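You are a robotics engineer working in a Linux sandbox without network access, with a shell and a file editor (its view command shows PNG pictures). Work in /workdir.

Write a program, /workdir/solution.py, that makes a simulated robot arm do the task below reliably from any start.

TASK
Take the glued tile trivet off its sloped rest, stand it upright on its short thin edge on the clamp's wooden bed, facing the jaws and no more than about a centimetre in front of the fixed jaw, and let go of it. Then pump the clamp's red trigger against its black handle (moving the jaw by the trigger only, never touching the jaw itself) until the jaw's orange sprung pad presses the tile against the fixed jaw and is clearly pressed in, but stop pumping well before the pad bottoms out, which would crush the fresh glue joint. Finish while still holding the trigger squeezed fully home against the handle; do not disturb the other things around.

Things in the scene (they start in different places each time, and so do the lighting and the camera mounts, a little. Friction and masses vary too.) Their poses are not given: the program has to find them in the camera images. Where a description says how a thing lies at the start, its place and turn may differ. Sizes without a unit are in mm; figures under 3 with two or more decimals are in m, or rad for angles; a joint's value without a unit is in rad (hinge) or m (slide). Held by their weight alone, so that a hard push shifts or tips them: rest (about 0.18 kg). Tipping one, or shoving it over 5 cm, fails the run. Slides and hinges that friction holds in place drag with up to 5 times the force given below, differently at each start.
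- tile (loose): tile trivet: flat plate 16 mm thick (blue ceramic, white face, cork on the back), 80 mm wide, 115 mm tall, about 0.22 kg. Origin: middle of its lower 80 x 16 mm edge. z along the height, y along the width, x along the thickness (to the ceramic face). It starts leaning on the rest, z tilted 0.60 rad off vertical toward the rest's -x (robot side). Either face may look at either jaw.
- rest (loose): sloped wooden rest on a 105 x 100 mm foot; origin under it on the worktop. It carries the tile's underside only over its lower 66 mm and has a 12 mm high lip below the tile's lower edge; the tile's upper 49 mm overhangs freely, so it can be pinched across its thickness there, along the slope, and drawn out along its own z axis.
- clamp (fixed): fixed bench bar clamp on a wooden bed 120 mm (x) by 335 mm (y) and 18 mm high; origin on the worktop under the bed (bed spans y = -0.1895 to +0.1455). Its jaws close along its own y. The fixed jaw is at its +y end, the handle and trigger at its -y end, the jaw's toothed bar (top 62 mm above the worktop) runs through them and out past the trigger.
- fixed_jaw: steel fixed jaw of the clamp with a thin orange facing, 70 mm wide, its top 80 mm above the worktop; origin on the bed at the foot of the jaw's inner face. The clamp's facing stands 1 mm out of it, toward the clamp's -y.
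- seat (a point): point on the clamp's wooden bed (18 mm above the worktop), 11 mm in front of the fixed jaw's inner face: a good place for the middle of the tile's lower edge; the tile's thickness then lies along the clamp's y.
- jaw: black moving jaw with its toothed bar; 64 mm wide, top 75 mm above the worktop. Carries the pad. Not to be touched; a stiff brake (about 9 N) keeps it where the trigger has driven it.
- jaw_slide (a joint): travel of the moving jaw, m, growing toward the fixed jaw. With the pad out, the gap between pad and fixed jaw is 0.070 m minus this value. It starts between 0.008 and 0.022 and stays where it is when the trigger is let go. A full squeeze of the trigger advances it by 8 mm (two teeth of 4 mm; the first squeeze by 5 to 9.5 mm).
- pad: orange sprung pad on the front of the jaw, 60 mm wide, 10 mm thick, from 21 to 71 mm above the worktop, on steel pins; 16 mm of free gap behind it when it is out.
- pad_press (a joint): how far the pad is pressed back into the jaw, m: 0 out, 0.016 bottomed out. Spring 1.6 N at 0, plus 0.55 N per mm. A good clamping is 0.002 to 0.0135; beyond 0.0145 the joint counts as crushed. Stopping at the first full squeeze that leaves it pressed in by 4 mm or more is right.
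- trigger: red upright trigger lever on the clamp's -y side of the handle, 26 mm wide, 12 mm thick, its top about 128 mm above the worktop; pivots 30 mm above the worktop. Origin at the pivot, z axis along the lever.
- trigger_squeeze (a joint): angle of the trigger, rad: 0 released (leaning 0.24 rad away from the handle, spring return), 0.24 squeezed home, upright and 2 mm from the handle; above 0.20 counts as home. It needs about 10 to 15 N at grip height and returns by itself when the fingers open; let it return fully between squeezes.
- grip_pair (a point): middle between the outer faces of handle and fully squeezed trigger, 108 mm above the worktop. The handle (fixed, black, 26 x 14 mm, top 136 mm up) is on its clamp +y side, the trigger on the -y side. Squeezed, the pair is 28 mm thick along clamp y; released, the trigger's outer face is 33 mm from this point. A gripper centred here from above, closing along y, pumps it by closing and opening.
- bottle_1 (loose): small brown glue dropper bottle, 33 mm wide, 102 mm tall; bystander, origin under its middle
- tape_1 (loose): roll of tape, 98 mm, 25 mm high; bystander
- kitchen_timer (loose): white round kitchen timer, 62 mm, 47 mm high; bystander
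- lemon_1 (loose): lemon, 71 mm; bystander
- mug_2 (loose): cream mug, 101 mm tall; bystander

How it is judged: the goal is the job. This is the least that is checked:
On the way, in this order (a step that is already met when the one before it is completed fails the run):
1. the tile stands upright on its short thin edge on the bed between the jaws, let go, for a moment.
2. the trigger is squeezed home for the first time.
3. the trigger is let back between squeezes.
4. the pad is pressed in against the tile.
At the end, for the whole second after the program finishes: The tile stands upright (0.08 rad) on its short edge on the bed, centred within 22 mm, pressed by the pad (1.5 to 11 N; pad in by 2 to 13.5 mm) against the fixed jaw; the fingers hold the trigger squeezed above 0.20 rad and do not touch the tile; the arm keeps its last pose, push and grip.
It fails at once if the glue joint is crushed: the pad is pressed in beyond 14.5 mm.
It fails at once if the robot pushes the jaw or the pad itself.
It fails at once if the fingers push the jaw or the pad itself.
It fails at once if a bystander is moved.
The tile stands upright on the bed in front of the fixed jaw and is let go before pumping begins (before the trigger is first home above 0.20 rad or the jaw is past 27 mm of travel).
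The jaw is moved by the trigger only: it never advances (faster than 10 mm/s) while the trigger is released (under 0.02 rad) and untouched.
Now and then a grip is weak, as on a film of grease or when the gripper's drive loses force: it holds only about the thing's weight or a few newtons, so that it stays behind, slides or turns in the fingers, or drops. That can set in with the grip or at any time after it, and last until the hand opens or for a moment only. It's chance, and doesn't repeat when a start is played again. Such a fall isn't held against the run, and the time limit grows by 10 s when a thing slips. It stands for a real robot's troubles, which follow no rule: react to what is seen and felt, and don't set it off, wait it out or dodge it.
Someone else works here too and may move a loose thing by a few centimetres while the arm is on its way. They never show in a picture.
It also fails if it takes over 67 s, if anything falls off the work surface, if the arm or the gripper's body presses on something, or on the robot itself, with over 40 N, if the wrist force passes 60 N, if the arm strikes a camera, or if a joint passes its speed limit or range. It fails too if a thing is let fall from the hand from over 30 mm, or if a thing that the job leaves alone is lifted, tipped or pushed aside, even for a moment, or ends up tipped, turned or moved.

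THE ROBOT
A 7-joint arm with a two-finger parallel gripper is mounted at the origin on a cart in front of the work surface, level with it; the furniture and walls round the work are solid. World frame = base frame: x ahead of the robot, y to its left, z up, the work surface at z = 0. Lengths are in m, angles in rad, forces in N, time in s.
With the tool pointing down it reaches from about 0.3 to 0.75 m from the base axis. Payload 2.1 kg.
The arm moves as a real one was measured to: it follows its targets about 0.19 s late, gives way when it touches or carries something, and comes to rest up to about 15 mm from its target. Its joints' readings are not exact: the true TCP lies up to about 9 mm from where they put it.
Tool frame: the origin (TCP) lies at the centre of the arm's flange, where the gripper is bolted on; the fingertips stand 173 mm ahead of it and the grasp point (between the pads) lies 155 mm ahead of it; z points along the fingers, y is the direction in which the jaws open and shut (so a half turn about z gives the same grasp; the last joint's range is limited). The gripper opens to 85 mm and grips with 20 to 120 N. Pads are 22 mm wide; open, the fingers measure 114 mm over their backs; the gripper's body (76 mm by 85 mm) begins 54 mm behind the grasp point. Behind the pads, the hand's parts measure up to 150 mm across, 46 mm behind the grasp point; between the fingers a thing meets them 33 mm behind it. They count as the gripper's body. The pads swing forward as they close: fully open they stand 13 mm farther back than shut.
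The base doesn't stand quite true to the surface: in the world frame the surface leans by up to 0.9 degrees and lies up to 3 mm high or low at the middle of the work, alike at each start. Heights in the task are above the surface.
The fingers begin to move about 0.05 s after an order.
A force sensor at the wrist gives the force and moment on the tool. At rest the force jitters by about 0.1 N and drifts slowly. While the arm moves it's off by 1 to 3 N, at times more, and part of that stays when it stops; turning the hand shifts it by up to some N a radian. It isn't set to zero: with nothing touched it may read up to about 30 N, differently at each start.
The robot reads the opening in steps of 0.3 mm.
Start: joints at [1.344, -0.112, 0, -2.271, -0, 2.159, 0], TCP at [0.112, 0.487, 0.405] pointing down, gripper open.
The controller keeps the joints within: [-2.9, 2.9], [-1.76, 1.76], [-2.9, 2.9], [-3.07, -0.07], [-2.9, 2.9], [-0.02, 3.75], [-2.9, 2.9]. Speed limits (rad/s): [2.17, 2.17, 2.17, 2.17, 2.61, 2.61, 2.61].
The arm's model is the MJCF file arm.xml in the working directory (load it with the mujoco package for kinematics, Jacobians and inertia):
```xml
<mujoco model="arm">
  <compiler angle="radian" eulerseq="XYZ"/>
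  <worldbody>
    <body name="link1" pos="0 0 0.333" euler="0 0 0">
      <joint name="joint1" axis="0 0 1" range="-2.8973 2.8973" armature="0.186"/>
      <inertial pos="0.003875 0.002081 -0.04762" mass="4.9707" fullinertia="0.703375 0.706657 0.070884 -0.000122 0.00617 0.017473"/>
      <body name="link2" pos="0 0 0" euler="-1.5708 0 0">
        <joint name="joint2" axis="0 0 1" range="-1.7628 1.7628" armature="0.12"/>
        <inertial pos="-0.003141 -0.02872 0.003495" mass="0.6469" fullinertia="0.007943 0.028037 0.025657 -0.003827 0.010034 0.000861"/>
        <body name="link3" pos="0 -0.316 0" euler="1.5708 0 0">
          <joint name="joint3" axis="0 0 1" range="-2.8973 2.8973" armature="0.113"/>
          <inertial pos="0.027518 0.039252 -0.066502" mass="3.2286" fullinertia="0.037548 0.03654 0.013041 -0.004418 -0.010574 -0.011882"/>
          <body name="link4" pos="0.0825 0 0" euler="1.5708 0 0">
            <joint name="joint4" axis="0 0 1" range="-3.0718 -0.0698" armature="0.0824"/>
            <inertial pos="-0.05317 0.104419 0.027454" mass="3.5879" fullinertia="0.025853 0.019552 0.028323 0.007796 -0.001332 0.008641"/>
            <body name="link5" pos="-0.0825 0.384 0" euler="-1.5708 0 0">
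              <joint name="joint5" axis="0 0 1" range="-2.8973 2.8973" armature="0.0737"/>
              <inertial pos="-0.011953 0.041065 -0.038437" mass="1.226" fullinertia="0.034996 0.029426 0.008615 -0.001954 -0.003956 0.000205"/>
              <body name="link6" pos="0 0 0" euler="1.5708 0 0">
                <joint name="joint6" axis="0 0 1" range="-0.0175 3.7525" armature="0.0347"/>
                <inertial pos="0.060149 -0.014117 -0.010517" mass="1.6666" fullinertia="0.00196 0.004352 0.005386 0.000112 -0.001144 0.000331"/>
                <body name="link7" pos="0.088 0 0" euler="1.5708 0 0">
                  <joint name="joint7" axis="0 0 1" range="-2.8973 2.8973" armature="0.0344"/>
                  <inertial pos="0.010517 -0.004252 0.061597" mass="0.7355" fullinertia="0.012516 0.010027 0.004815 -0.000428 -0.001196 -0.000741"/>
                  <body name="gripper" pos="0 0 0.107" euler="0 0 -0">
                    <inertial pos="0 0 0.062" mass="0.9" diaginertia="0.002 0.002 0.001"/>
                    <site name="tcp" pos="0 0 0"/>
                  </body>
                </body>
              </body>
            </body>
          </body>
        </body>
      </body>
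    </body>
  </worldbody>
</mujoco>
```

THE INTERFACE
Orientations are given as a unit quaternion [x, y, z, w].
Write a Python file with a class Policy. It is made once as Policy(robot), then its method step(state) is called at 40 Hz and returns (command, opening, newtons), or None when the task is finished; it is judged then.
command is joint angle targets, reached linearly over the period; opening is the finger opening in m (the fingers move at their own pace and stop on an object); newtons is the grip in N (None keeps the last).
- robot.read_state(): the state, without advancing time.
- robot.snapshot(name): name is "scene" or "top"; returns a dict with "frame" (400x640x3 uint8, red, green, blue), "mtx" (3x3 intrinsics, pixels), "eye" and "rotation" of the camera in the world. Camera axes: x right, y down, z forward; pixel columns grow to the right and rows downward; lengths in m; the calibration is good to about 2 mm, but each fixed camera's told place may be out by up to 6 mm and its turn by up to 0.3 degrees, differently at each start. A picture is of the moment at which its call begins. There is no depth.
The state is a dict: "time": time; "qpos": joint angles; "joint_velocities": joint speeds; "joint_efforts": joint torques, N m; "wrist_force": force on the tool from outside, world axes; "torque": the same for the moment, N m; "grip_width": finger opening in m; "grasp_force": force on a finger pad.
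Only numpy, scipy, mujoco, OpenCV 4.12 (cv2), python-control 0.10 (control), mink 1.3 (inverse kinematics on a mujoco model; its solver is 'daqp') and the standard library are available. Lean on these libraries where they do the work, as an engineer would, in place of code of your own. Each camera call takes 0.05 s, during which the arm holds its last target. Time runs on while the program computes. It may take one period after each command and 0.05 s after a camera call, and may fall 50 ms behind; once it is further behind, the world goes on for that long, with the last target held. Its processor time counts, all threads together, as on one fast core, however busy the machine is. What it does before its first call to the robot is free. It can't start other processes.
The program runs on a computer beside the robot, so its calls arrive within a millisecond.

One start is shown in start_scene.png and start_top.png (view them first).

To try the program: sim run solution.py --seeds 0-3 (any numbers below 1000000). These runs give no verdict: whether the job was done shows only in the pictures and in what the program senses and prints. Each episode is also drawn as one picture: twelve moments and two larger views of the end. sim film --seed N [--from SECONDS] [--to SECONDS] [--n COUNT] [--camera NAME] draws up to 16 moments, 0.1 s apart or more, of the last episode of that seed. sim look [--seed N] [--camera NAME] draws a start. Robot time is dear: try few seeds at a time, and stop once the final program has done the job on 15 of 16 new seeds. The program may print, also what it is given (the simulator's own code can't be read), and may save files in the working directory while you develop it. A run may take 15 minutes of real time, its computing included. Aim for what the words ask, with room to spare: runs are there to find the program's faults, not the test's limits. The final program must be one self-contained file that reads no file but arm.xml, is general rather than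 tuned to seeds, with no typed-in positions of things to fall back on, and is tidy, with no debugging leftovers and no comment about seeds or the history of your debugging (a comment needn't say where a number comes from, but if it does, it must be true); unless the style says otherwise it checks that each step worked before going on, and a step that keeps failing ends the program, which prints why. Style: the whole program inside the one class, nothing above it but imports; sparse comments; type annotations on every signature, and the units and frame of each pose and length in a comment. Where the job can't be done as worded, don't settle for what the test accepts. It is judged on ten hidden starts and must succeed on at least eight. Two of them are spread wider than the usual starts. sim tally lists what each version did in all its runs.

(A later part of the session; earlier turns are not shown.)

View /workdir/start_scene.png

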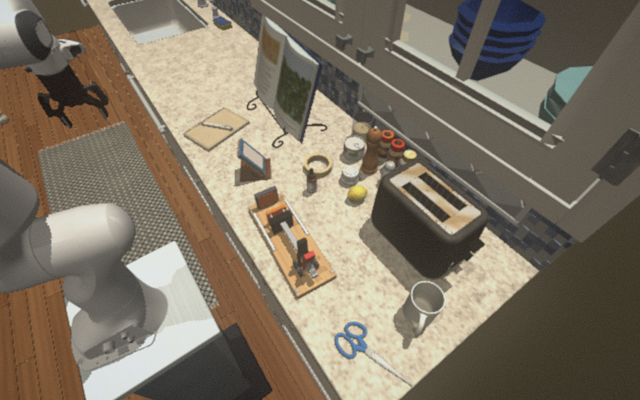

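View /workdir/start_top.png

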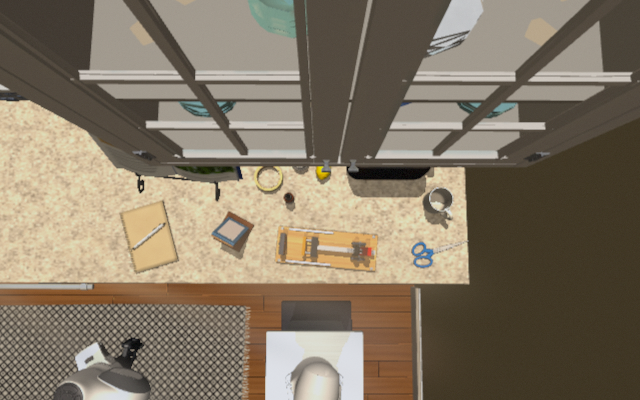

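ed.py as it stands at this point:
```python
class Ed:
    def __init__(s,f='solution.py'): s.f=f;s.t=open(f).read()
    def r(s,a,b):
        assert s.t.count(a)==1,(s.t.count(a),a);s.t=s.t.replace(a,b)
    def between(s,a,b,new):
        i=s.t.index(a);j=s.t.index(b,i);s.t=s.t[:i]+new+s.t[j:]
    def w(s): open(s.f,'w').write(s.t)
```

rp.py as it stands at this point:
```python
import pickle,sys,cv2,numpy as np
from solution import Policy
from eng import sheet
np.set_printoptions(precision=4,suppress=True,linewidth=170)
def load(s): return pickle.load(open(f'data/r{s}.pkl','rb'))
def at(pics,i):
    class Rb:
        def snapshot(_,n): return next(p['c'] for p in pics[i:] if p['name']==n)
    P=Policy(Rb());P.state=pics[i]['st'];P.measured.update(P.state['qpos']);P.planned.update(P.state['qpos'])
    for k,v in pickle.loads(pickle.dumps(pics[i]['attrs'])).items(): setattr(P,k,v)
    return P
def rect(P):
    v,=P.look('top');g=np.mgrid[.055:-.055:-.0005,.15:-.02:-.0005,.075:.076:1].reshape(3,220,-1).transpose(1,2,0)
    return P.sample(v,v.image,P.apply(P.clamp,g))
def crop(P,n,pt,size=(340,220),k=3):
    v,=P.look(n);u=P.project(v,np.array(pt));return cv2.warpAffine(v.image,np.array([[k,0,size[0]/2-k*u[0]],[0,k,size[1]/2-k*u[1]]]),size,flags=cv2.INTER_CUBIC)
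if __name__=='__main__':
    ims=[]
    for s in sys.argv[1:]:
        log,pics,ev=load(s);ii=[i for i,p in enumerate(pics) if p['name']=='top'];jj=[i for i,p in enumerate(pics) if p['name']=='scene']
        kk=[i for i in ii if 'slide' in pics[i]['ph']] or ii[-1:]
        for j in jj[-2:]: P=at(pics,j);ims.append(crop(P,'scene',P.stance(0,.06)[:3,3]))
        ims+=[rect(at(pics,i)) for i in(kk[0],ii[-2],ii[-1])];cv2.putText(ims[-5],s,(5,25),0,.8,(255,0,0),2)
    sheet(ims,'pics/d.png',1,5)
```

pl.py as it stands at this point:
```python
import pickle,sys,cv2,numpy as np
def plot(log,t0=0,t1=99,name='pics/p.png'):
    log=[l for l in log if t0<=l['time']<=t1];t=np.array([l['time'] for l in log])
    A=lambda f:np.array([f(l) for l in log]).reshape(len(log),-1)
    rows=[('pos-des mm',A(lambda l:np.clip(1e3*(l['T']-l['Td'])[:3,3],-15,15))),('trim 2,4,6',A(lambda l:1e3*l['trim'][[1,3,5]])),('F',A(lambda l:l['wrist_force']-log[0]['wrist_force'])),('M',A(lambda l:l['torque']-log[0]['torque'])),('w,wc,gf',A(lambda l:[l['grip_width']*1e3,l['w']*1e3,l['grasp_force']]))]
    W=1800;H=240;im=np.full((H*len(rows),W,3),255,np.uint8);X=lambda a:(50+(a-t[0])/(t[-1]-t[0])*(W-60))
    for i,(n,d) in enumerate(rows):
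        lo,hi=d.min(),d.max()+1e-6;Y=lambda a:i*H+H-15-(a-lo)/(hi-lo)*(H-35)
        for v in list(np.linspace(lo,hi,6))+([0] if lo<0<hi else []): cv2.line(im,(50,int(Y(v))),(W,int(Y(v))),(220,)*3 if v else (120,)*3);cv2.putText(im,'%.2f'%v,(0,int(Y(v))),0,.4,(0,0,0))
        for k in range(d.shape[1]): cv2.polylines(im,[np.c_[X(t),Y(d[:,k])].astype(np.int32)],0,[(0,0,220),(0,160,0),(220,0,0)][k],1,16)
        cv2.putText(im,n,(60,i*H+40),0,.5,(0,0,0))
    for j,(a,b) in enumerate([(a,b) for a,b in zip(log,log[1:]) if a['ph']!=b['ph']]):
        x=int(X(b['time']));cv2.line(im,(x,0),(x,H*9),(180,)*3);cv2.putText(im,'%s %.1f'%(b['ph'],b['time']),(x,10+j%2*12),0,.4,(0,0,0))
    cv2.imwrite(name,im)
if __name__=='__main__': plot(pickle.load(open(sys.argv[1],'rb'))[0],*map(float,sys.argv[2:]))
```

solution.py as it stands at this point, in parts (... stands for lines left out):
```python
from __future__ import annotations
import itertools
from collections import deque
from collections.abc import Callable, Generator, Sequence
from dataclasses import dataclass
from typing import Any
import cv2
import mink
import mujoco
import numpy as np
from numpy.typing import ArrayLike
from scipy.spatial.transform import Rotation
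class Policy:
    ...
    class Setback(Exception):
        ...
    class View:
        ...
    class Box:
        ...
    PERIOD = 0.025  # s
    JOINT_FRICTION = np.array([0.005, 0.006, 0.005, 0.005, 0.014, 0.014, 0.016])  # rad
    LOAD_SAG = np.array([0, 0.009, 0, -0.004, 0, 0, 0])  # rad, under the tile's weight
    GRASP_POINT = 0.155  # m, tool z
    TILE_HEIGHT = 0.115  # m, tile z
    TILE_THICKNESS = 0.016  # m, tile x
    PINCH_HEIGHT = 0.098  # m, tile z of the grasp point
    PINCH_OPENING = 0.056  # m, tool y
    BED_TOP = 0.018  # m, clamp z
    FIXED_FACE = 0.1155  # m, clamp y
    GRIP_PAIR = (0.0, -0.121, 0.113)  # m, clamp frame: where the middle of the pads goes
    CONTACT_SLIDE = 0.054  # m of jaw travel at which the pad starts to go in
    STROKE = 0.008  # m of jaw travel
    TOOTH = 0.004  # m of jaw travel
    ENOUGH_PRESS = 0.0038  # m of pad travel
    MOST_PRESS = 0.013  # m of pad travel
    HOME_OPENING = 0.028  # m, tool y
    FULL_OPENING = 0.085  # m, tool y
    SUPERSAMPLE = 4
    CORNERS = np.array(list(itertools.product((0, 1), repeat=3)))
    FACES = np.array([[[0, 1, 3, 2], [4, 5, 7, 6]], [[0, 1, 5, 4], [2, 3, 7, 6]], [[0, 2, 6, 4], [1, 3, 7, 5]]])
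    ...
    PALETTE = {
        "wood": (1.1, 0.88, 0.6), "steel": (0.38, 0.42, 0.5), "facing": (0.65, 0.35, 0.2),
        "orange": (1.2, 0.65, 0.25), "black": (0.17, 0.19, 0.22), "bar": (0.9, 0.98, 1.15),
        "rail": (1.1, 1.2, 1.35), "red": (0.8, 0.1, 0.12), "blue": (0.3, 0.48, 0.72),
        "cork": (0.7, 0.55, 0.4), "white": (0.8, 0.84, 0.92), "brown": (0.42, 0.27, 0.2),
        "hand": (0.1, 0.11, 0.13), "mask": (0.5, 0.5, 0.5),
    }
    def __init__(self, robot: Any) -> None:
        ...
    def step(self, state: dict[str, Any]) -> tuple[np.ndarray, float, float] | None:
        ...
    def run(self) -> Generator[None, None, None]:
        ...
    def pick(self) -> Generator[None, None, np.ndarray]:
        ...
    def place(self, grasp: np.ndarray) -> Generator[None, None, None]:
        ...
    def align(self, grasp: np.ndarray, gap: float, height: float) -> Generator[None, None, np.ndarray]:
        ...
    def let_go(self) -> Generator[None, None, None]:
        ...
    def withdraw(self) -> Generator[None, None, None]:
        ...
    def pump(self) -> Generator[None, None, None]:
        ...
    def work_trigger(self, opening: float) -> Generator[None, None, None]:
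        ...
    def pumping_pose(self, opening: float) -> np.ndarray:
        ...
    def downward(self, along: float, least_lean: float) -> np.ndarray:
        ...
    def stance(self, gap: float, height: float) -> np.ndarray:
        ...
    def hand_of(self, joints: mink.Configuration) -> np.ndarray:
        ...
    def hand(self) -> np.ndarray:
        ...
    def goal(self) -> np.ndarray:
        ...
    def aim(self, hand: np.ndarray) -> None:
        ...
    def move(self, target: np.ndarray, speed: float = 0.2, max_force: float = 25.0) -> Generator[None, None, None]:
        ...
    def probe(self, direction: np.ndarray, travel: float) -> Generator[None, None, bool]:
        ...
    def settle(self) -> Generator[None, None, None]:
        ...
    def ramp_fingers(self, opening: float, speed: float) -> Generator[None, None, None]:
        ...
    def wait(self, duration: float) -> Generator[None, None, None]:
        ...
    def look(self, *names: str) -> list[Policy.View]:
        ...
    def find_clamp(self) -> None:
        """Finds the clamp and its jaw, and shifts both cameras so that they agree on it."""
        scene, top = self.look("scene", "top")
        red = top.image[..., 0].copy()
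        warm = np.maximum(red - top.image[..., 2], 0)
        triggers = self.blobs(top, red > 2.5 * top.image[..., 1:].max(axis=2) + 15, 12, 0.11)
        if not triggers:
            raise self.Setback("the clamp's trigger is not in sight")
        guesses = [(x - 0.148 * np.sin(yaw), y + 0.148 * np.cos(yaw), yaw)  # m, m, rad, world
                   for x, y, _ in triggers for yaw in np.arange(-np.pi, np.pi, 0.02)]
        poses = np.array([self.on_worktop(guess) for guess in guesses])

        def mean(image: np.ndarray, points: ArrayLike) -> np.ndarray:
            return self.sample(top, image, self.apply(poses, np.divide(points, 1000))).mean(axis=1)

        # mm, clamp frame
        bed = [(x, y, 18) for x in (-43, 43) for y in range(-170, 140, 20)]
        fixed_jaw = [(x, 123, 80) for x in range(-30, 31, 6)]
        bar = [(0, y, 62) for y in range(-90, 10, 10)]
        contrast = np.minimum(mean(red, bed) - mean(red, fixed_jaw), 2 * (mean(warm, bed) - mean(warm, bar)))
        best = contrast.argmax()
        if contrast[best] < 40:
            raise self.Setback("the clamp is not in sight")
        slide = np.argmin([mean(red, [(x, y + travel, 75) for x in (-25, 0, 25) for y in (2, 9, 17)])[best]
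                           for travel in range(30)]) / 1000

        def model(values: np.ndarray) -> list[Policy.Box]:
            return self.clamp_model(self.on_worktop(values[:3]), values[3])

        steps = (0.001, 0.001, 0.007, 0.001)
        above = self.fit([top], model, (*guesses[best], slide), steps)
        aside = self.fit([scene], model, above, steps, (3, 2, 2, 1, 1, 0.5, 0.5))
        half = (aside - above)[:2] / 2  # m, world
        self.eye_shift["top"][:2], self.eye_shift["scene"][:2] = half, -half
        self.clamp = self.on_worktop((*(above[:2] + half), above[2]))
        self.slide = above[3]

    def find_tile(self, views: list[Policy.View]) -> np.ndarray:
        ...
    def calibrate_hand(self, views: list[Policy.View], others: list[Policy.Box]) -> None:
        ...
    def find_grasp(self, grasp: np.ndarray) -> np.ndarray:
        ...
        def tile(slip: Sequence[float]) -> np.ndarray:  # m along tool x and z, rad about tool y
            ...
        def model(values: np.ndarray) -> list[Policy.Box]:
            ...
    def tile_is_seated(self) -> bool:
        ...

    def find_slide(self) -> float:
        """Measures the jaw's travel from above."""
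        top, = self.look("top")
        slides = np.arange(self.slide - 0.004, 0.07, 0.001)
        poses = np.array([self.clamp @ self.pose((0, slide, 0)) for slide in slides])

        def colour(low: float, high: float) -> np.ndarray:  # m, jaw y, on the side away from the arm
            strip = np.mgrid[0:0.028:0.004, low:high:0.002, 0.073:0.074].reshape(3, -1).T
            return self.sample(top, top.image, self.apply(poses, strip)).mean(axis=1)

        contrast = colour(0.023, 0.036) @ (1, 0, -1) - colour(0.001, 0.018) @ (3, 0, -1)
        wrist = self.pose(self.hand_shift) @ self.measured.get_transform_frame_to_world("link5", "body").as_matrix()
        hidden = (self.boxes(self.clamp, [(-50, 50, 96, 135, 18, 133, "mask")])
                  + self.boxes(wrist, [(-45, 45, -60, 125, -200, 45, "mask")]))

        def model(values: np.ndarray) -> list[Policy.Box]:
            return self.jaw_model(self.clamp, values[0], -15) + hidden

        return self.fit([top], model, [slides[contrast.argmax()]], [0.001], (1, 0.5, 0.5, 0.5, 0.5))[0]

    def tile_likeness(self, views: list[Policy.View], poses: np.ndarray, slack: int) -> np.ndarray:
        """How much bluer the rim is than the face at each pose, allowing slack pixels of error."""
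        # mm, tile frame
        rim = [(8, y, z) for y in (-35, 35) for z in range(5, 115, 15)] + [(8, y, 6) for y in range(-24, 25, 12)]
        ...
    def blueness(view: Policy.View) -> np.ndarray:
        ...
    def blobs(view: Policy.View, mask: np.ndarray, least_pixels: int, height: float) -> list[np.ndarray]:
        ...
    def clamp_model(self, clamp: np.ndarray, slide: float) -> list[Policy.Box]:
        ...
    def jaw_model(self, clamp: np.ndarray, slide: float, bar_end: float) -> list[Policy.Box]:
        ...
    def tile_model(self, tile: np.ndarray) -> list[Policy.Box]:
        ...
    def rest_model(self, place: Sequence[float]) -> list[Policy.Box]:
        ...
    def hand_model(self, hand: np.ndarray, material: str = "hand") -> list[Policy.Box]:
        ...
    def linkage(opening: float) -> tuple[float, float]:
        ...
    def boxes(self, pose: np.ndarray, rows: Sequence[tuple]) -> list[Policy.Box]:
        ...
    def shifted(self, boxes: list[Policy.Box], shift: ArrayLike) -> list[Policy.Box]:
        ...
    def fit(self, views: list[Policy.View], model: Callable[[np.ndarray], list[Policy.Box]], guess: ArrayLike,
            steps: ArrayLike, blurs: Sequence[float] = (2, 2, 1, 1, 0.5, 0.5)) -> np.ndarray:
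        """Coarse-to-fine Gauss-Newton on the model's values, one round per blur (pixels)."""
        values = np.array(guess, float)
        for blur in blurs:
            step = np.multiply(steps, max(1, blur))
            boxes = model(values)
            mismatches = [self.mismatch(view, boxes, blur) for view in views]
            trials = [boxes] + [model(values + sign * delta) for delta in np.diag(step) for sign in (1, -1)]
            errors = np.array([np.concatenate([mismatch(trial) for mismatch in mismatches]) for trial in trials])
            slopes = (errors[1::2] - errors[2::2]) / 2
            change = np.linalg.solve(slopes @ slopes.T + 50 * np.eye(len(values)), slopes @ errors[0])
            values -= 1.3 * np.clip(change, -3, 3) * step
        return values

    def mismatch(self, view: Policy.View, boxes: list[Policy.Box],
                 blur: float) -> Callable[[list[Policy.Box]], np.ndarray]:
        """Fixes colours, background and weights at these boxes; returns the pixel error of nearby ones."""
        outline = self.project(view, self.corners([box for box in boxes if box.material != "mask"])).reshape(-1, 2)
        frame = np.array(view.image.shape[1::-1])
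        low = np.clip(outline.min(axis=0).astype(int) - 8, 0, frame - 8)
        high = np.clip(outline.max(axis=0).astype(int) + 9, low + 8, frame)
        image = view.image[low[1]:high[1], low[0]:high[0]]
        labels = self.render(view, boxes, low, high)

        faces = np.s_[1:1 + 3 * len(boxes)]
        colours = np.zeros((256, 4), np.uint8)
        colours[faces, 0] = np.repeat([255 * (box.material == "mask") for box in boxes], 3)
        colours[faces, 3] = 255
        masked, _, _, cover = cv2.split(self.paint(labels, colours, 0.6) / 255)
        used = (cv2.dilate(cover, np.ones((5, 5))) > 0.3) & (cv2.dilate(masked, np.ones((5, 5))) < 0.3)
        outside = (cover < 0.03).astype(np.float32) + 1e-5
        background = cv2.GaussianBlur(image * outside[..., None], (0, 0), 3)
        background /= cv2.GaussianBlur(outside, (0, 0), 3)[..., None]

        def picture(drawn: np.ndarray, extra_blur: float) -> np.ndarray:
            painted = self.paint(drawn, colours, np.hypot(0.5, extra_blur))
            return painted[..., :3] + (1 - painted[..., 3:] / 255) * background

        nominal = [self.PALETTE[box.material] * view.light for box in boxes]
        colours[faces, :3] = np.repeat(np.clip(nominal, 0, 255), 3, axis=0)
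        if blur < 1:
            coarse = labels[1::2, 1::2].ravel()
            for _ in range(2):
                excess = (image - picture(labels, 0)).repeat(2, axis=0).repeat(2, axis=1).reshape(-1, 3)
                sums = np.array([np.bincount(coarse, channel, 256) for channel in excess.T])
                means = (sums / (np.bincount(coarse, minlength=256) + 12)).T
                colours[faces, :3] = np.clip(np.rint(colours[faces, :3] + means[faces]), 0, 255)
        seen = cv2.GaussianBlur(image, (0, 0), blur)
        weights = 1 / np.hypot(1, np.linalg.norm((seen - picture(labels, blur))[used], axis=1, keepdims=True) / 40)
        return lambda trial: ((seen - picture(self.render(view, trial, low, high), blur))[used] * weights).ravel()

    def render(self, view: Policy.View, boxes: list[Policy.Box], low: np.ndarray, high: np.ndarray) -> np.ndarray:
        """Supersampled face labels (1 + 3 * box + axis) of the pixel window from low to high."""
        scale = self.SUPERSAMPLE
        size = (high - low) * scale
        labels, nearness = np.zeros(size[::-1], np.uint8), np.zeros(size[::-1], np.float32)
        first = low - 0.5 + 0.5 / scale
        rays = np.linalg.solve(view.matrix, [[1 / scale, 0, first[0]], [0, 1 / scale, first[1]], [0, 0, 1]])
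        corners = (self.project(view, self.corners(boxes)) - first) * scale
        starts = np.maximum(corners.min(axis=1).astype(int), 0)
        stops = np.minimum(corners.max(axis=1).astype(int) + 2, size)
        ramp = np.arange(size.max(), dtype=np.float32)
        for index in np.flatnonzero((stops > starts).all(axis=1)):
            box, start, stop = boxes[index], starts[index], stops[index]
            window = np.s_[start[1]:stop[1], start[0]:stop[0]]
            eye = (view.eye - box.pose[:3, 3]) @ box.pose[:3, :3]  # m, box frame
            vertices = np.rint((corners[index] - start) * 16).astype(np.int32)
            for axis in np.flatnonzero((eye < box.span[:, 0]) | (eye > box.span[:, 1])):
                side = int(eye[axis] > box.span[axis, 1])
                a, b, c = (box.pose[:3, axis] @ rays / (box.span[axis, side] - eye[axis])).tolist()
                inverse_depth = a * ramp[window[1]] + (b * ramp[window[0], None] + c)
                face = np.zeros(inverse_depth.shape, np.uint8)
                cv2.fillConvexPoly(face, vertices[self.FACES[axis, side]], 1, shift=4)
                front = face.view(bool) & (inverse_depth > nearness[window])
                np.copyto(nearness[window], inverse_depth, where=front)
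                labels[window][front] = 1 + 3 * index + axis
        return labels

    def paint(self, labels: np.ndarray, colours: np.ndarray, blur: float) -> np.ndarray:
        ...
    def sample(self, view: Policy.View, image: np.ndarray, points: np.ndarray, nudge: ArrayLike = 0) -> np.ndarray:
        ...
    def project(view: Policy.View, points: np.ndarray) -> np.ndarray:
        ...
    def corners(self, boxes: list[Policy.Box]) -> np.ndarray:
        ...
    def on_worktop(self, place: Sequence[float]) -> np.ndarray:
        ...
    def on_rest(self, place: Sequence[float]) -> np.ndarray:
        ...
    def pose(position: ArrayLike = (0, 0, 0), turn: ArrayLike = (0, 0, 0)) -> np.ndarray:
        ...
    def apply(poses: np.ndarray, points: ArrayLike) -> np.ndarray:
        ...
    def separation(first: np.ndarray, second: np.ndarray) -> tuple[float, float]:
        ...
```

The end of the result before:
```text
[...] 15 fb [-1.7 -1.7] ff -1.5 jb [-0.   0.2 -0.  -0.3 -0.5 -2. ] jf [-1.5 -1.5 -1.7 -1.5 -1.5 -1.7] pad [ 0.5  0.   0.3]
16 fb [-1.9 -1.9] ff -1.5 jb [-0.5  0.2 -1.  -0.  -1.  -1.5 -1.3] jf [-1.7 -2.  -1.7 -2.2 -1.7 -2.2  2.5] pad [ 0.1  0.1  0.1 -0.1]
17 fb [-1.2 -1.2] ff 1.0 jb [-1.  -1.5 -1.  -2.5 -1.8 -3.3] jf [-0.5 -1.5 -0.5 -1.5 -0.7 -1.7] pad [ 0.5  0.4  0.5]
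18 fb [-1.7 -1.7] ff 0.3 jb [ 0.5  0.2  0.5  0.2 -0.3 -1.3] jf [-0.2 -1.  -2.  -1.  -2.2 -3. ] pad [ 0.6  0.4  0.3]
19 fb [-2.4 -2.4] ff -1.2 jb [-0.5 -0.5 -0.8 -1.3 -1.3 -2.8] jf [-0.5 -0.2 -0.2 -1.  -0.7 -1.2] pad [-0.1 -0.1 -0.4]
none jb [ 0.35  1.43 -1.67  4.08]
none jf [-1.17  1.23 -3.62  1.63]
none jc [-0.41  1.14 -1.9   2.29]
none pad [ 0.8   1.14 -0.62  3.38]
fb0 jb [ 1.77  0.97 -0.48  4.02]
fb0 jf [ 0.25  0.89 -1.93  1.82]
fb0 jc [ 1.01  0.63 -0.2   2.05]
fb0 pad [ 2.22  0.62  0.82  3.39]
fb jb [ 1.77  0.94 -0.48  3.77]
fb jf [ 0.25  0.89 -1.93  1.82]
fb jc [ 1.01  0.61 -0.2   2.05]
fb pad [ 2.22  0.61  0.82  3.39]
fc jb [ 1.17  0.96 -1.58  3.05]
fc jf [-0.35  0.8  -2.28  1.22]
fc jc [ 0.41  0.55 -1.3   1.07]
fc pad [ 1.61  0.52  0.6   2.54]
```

```bash
cd /workdir; python - <<'E'
from ed import Ed
e=Ed()
e.between("        seen = cv2.GaussianBlur(image, (0, 0), blur)","    def render(",'''
        def features(pixels: np.ndarray) -> np.ndarray:
            return 500 * pixels / (pixels.sum(axis=1, keepdims=True) + 30) if by_hue else pixels

        seen = features(cv2.GaussianBlur(image, (0, 0), blur)[used])

        def error(drawn: np.ndarray) -> np.ndarray:
            return seen - features(picture(drawn, blur)[used])

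        weights = 1 / np.hypot(1, np.linalg.norm(error(labels), axis=1, keepdims=True) / 40)
        return lambda trial: (error(self.render(view, trial, low, high)) * weights).ravel()

''')
e.r("blur: float) -> Callable[[list","blur: float, by_hue: bool) -> Callable[[list")
e.r("self.mismatch(view, boxes, blur)","self.mismatch(view, boxes, blur, by_hue)")
e.r('''0.5, 0.5)) -> np.ndarray:
        """Coarse-to-fine Gauss-Newton on the model's values, one round per blur (pixels)."""''','''0.5, 0.5), by_hue: bool = False) -> np.ndarray:
        """Gauss-Newton on the model's values, one round per blur (pixels); by_hue ignores shadows."""''')
e.r("        aside = self.fit([scene], model, above, steps, (3, 2, 2, 1, 1, 0.5, 0.5))\n","""        above = self.fit([top], model, above, steps, (0.5,) * 4, by_hue=True)
        aside = self.fit([scene], model, above, steps, (3, 2, 2, 1, 1, 0.5, 0.5))
""")
e.r("[0.001], (1, 0.5, 0.5, 0.5, 0.5))[0]","[0.001], (0.5,) * 5, by_hue=True)[0]")
e.between("        def colour(low","        wrist =",'''        red, blue = top.image[..., 0], top.image[..., 2]
        warmth = (red - blue) / (red + blue + 20)

        def strip(low: float, high: float) -> np.ndarray:  # m, jaw y, on the side away from the arm
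            points = np.mgrid[0.008:0.029:0.004, low:high:0.001, 0.073:0.074].reshape(3, -1).T
            return self.sample(top, warmth, self.apply(poses, points)).mean(axis=1)

        contrast = strip(0.021, 0.046) - 2 * strip(0.0, 0.0195)
''')
e.r("for slide in slides])\n\n        red","for slide in slides])\n        red")
e.w()
E
cat > t8.py <<'E'
from rp import *
from multiprocessing import Pool
np.set_printoptions(precision=1,sign=' ')
seeds=[0,1,2]+list(range(4,20));fin={s:64 if s in(0,1,4,5,7,8,16) else 60 for s in seeds}
def one(s):
    log,pics,ev=load(s);kk=[i for i,p in enumerate(pics) if 'slide' in p['ph']];Q=at(pics,0);Q.find_clamp();o=[];sl=Q.slide
    for i in kk:
        P=at(pics,i);P.clamp,P.eye_shift,P.slide=Q.clamp,Q.eye_shift,sl;sl=P.find_slide();o.append(sl*1e3)
    return s,round(Q.slide*1e3,1),np.array(o)-(fin[s]-8*np.arange(len(kk))[::-1])
r=Pool(4).map(one,seeds)
for x in r: print(*x)
m=np.array([np.median(x[2]) for x in r]);print(m,m.mean(),m.std())
E
OMP_NUM_THREADS=1 python t8.py
```

```text
0 9.5 [ 1.4  1.5  1.5  1.   0.7 -0.7 -0.7]
1 11.7 [ 1.7  1.6  1.4  1.   1.1 -0.4 -0.7]
2 13.4 [ 1.6  2.   1.8  2.2  1.1  0.7]
4 19.8 [ 0.9  0.7  0.8  1.2 -0.4 -1.5]
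5 9.9 [ 1.2  1.   0.8  0.7  0.8 -0.4 -1.6]
6 15.1 [ 1.8  1.8  1.8  1.7  0.7 -0.5]
7 10.6 [ 1.3  1.2  1.3  1.4  1.7 -0.8 -0. ]
8 9.8 [ 1.7  1.4  1.8  1.6  2.2 -0.3 -0.1]
9 16.4 [ 1.3  1.1  1.   1.   0.1 -1.1]
10 15.5 [ 1.5  1.4  1.4  1.5  1.1 -0.1]
11 16.1 [ 1.3  1.3  1.3  1.1  0.3 -0.2]
12 8.9 [ 1.6  1.6  1.5  1.6  1.3  0.8  0.1]
13 8.6 [ 1.8  1.8  1.8  1.7  1.8  1.4  0. ]
14 16.5 [ 1.3  1.5  1.5  1.6  0.7 -0.6]
15 15.4 [ 1.8  1.7  1.7  1.9  1.1  0.1]
16 9.6 [ 1.7  1.6  1.6  1.2  1.2 -0.5 -0.1]
17 16.8 [ 1.8  1.7  2.   1.7  1.3 -0.1]
18 15.4 [ 1.   0.7  0.6  0.6 -0.  -1.6]
19 13.3 [ 1.7  1.6  1.8  1.4  1.4  0.2]
[ 1.   1.1  1.7  0.7  0.8  1.7  1.3  1.6  1.   1.4  1.2  1.5  1.8  1.4  1.7  1.2  1.7  0.6  1.5] 1.325547689157776 0.34672157936509734
```

```bash
cd /workdir; cat > t9.py <<'E'
exec(open('t7.py').read().split('R=[]')[0])
o={56:[],60:[],64:[]}
for s,(im,tr) in D.items():
    f=(im[...,0]-im[...,2])/(im[...,0]+im[...,2]+.1);b=f[1:,(abs(xs)>=18)&(abs(xs)<=22)].mean(1)
    free=np.median([edge(p,t+36,1) for p,t in zip(b,tr) if t<49])
    for p,t in zip(b,tr):
        if t>=56: o[t].append(t+36+free-(90+edge(p,90,1,4)))
for t in o: print(t,np.array(o[t]),np.median(o[t]))
E
python t9.py; python pl.py data/r10.pkl 0 28; python - <<'E'
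import pickle,numpy as np
for s in [0,1,2]+list(range(4,20)):
    log,p,ev=pickle.load(open(f'/workdir/data/r{s}.pkl','rb'))
    g=[l['grasp_force'] for l in log if l['ph'] in('place.move','place.align','place.probe')]
    print(s,round(min(g)),[e[:32] for e in ev if ' tile' in e])
E
```

View /workdir/pics/p.png

```text
56 [ 4.5  5.   4.6  4.5  4.7  3.7  5. ] 4.624999999999972
60 [ 8.   7.7  8.4  8.4  8.1  9.2  8.7  8.6  8.6  8.5  8.5  9.4] 8.499999999999972
64 [ 12.2  13.   12.6  12.5  12.7  12.   13. ] 12.624999999999972
0 70 ['0.0 tile [0.5496 0.1697 0.019 ] ', '4.2 tile [0.5495 0.1699 0.019 ] ']
1 68 ['0.0 tile [0.5005 0.3026 0.019 ] ', '3.5 tile [0.5004 0.3026 0.019 ] ']
2 68 ['0.0 tile [0.5499 0.2012 0.019 ] ', '4.0 tile [0.5497 0.2013 0.019 ] ']
4 69 ['0.0 tile [0.5223 0.2072 0.019 ] ', '3.6 tile [0.5221 0.2077 0.019 ] ']
5 68 ['0.0 tile [0.5552 0.1387 0.019 ] ', '4.0 tile [0.5549 0.1394 0.019 ] ']
6 68 ['0.0 tile [0.4989 0.2387 0.019 ] ', '3.5 tile [0.4989 0.2389 0.019 ] ']
7 68 ['0.0 tile [0.5281 0.2905 0.019 ] ', '3.4 tile [0.528  0.2908 0.019 ] ']
8 68 ['0.0 tile [0.5117 0.2067 0.019 ] ', '3.7 tile [0.5115 0.2069 0.019 ] ']
9 68 ['0.0 tile [0.5178 0.3434 0.019 ] ', '3.3 tile [0.5177 0.3436 0.019 ] ']
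10 68 ['0.0 tile [0.5101 0.2566 0.019 ] ', '3.6 tile [0.5101 0.2567 0.019 ] ']
11 68 ['0.0 tile [0.54   0.1957 0.019 ] ', '4.0 tile [0.5399 0.1959 0.019 ] ']
12 68 ['0.0 tile [0.4685 0.1307 0.019 ] ', '3.7 tile [0.4684 0.1309 0.019 ] ']
13 68 ['0.0 tile [0.4591 0.305  0.019 ] ', '3.1 tile [0.4591 0.3052 0.019 ] ']
14 70 ['0.0 tile [0.5639 0.2703 0.019 ] ', '3.7 tile [0.5639 0.2706 0.019 ] ']
15 68 ['0.0 tile [0.4938 0.2513 0.019 ] ', '3.6 tile [0.4937 0.2516 0.019 ] ']
16 69 ['0.0 tile [0.4737 0.2161 0.019 ] ', '3.4 tile [0.4736 0.2163 0.019 ] ']
17 68 ['0.0 tile [0.481  0.3059 0.019 ] ', '3.2 tile [0.4811 0.3061 0.019 ] ']
18 68 ['0.0 tile [0.5399 0.2661 0.019 ] ', '3.8 tile [0.5396 0.266  0.019 ] ']
19 22 ['0.0 tile [0.5416 0.2795 0.019 ] ', '3.6 tile [0.5415 0.2799 0.019 ] ']
```

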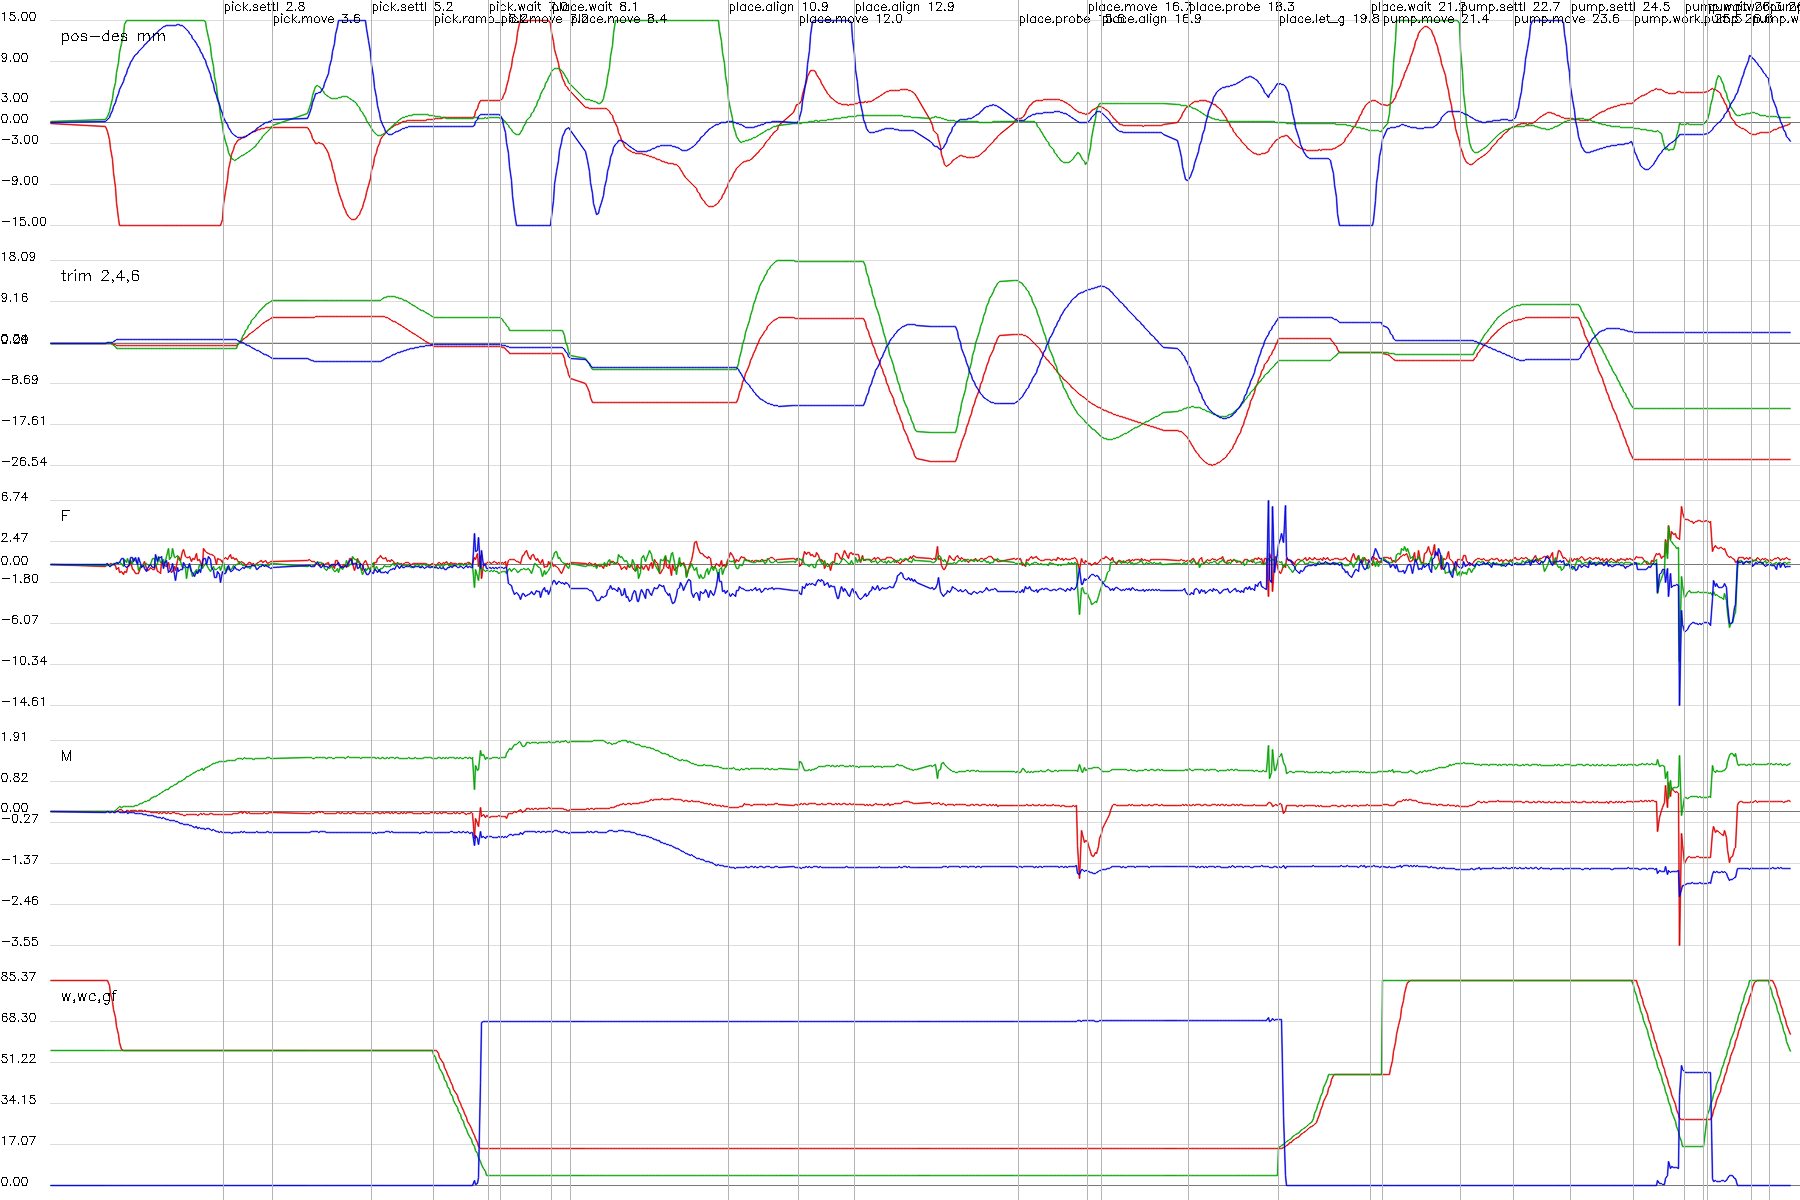

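```bash
cd /workdir; cat > t10.py <<'E'
from rp import *
from multiprocessing import Pool
np.set_printoptions(precision=1,sign=' ')
seeds=[0,1,2]+list(range(4,20));fin={s:64 if s in(0,1,4,5,7,8,16) else 60 for s in seeds}
def one(s):
    log,pics,ev=load(s);kk=[i for i,p in enumerate(pics) if 'slide' in p['ph']];Q=at(pics,0);Q.find_clamp();o=[]
    tr=fin[s]-8*np.arange(len(kk))[::-1]
    for i,t in zip(kk,tr):
        P=at(pics,i);P.clamp,P.eye_shift=Q.clamp,Q.eye_shift;v=P.look('top')
        def m(y):
            P.CONTACT_SLIDE=1;b=P.clamp_model(P.clamp,y[0]);b[1].span[1]+=y[1]-y[0];b[3].span[1,1]+=y[1]-y[0];b[4].span[1,1]+=y[1]-y[0]
            return b[:9]+P.tile_model(P.stance(y[2],0)@P.pose((0,y[3],0)))+P.boxes(P.clamp,[(-90,90,-250,t-12,0,76,'mask')])
        g=[t/1e3+.001,min(t/1e3+.001,.0535),.002*(t<53),0]
        o.append([P.fit(v,m,g,[.0007]*4,(.5,)*8,by_hue=h)[:3]*1e3 for h in(0,1)])
    o=np.array(o);fr=(tr>24)&(tr<45)
    return s,[(int(t),t+np.median(o[fr,:,1]-tr[fr,None],0)-x[:,1],x[:,2]) for t,x in zip(tr,o) if t>55]
r=Pool(4).map(one,seeds)
for c in(56,60,64):
    a=np.array([np.r_[p,g] for s,x in r for t,p,g in x if t==c]);print(c,'press rgb,hue; tile gap rgb,hue',np.median(a,0),a.std(0))
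W=np.arange(46,28.5,-1.5);F={}
for s in seeds:
    log=load(s)[0];w=np.array([l['grip_width'] for l in log])*1e3;f=np.array([l['grasp_force'] for l in log])
    st=[i for i in range(1,len(w)) if w[i-1]>50>=w[i] and 'pump' in log[i]['ph']]
    c=np.array([np.interp(W,w[i:i+11][::-1],f[i:i+11][::-1]) for i in st]);tr=fin[s]-8*np.arange(len(st))[::-1]
    for t,x in zip(tr,c): F.setdefault(int(t),[]).append(x-c[(tr>22)&(tr<45)].mean(0))
print('  ',W)
for t in(48,52,56,60,64): print(t,np.median(F[t],0))
E
OMP_NUM_THREADS=1 python t10.py; python pl.py data/r19.pkl 5 22; python -c "
import pickle;print('\n'.join(pickle.load(open('data/r19.pkl','rb'))[2][:11]))"
```

View /workdir/pics/p.png

```text
56 press rgb,hue; tile gap rgb,hue [ 4.9  5.1  0.7  0.8] [ 1.   0.4  0.6  0.6]
60 press rgb,hue; tile gap rgb,hue [ 9.3  8.7  0.5  0.6] [ 0.9  0.4  0.6  0.5]
64 press rgb,hue; tile gap rgb,hue [ 12.9  12.9   0.8   0.9] [ 0.8  0.5  0.6  0.6]
   [ 46.   44.5  43.   41.5  40.   38.5  37.   35.5  34.   32.5  31.   29.5]
48 [-0.  0.  0.  0.  0.  0.  0.  0.  0.  0.  0.  0.]
52 [ 0.  -0.  -0.  -0.  -0.  -0.   0.1  0.3  0.4  0.3  0.3  0.3]
56 [ 0.3  0.3  0.3  0.3  0.2  0.2  0.5  0.9  1.   1.1  1.2  1.4]
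60 [ 0.7  1.2  1.2  1.1  1.4  1.5  1.6  1.7  1.8  2.   2.1  2.3]
64 [ 1.6  1.9  2.1  2.2  2.2  2.3  2.4  2.4  2.6  2.7  2.9  3.9]
0.0 clamp [ 0.5043 -0.0261] -0.174 slide 12.4
0.0 tile [0.5416 0.2795 0.019 ] [-0.4907  0.2793  0.8253] like 0.86
3.6 tile [0.5415 0.2799 0.019 ] [-0.4919  0.2773  0.8253] like 0.87
3.6 shift [-0.0068  0.0057  0.0001]
7.9 grasp [0.     0.0019 0.0948] [ 0.      0.1655 -0.9862] shift [-0.0063  0.0057 -0.0012] like 0.72
11.1 grasp [0.     0.0037 0.0943] [ 0.      0.1898 -0.9818] shift [-0.0041  0.0057  0.0017] like 0.93
13.4 grasp [0.     0.0012 0.1   ] [ 0.      0.2236 -0.9747] shift [-0.0042  0.0057  0.0025] like 0.71
14.8 probe True went 7.3
16.0 grasp [0.     0.0015 0.1003] [ 0.      0.2001 -0.9798] shift [-0.0017  0.0096 -0.0028] like 0.91
18.1 probe True went 9.9
19.7 seated True 0.78
```

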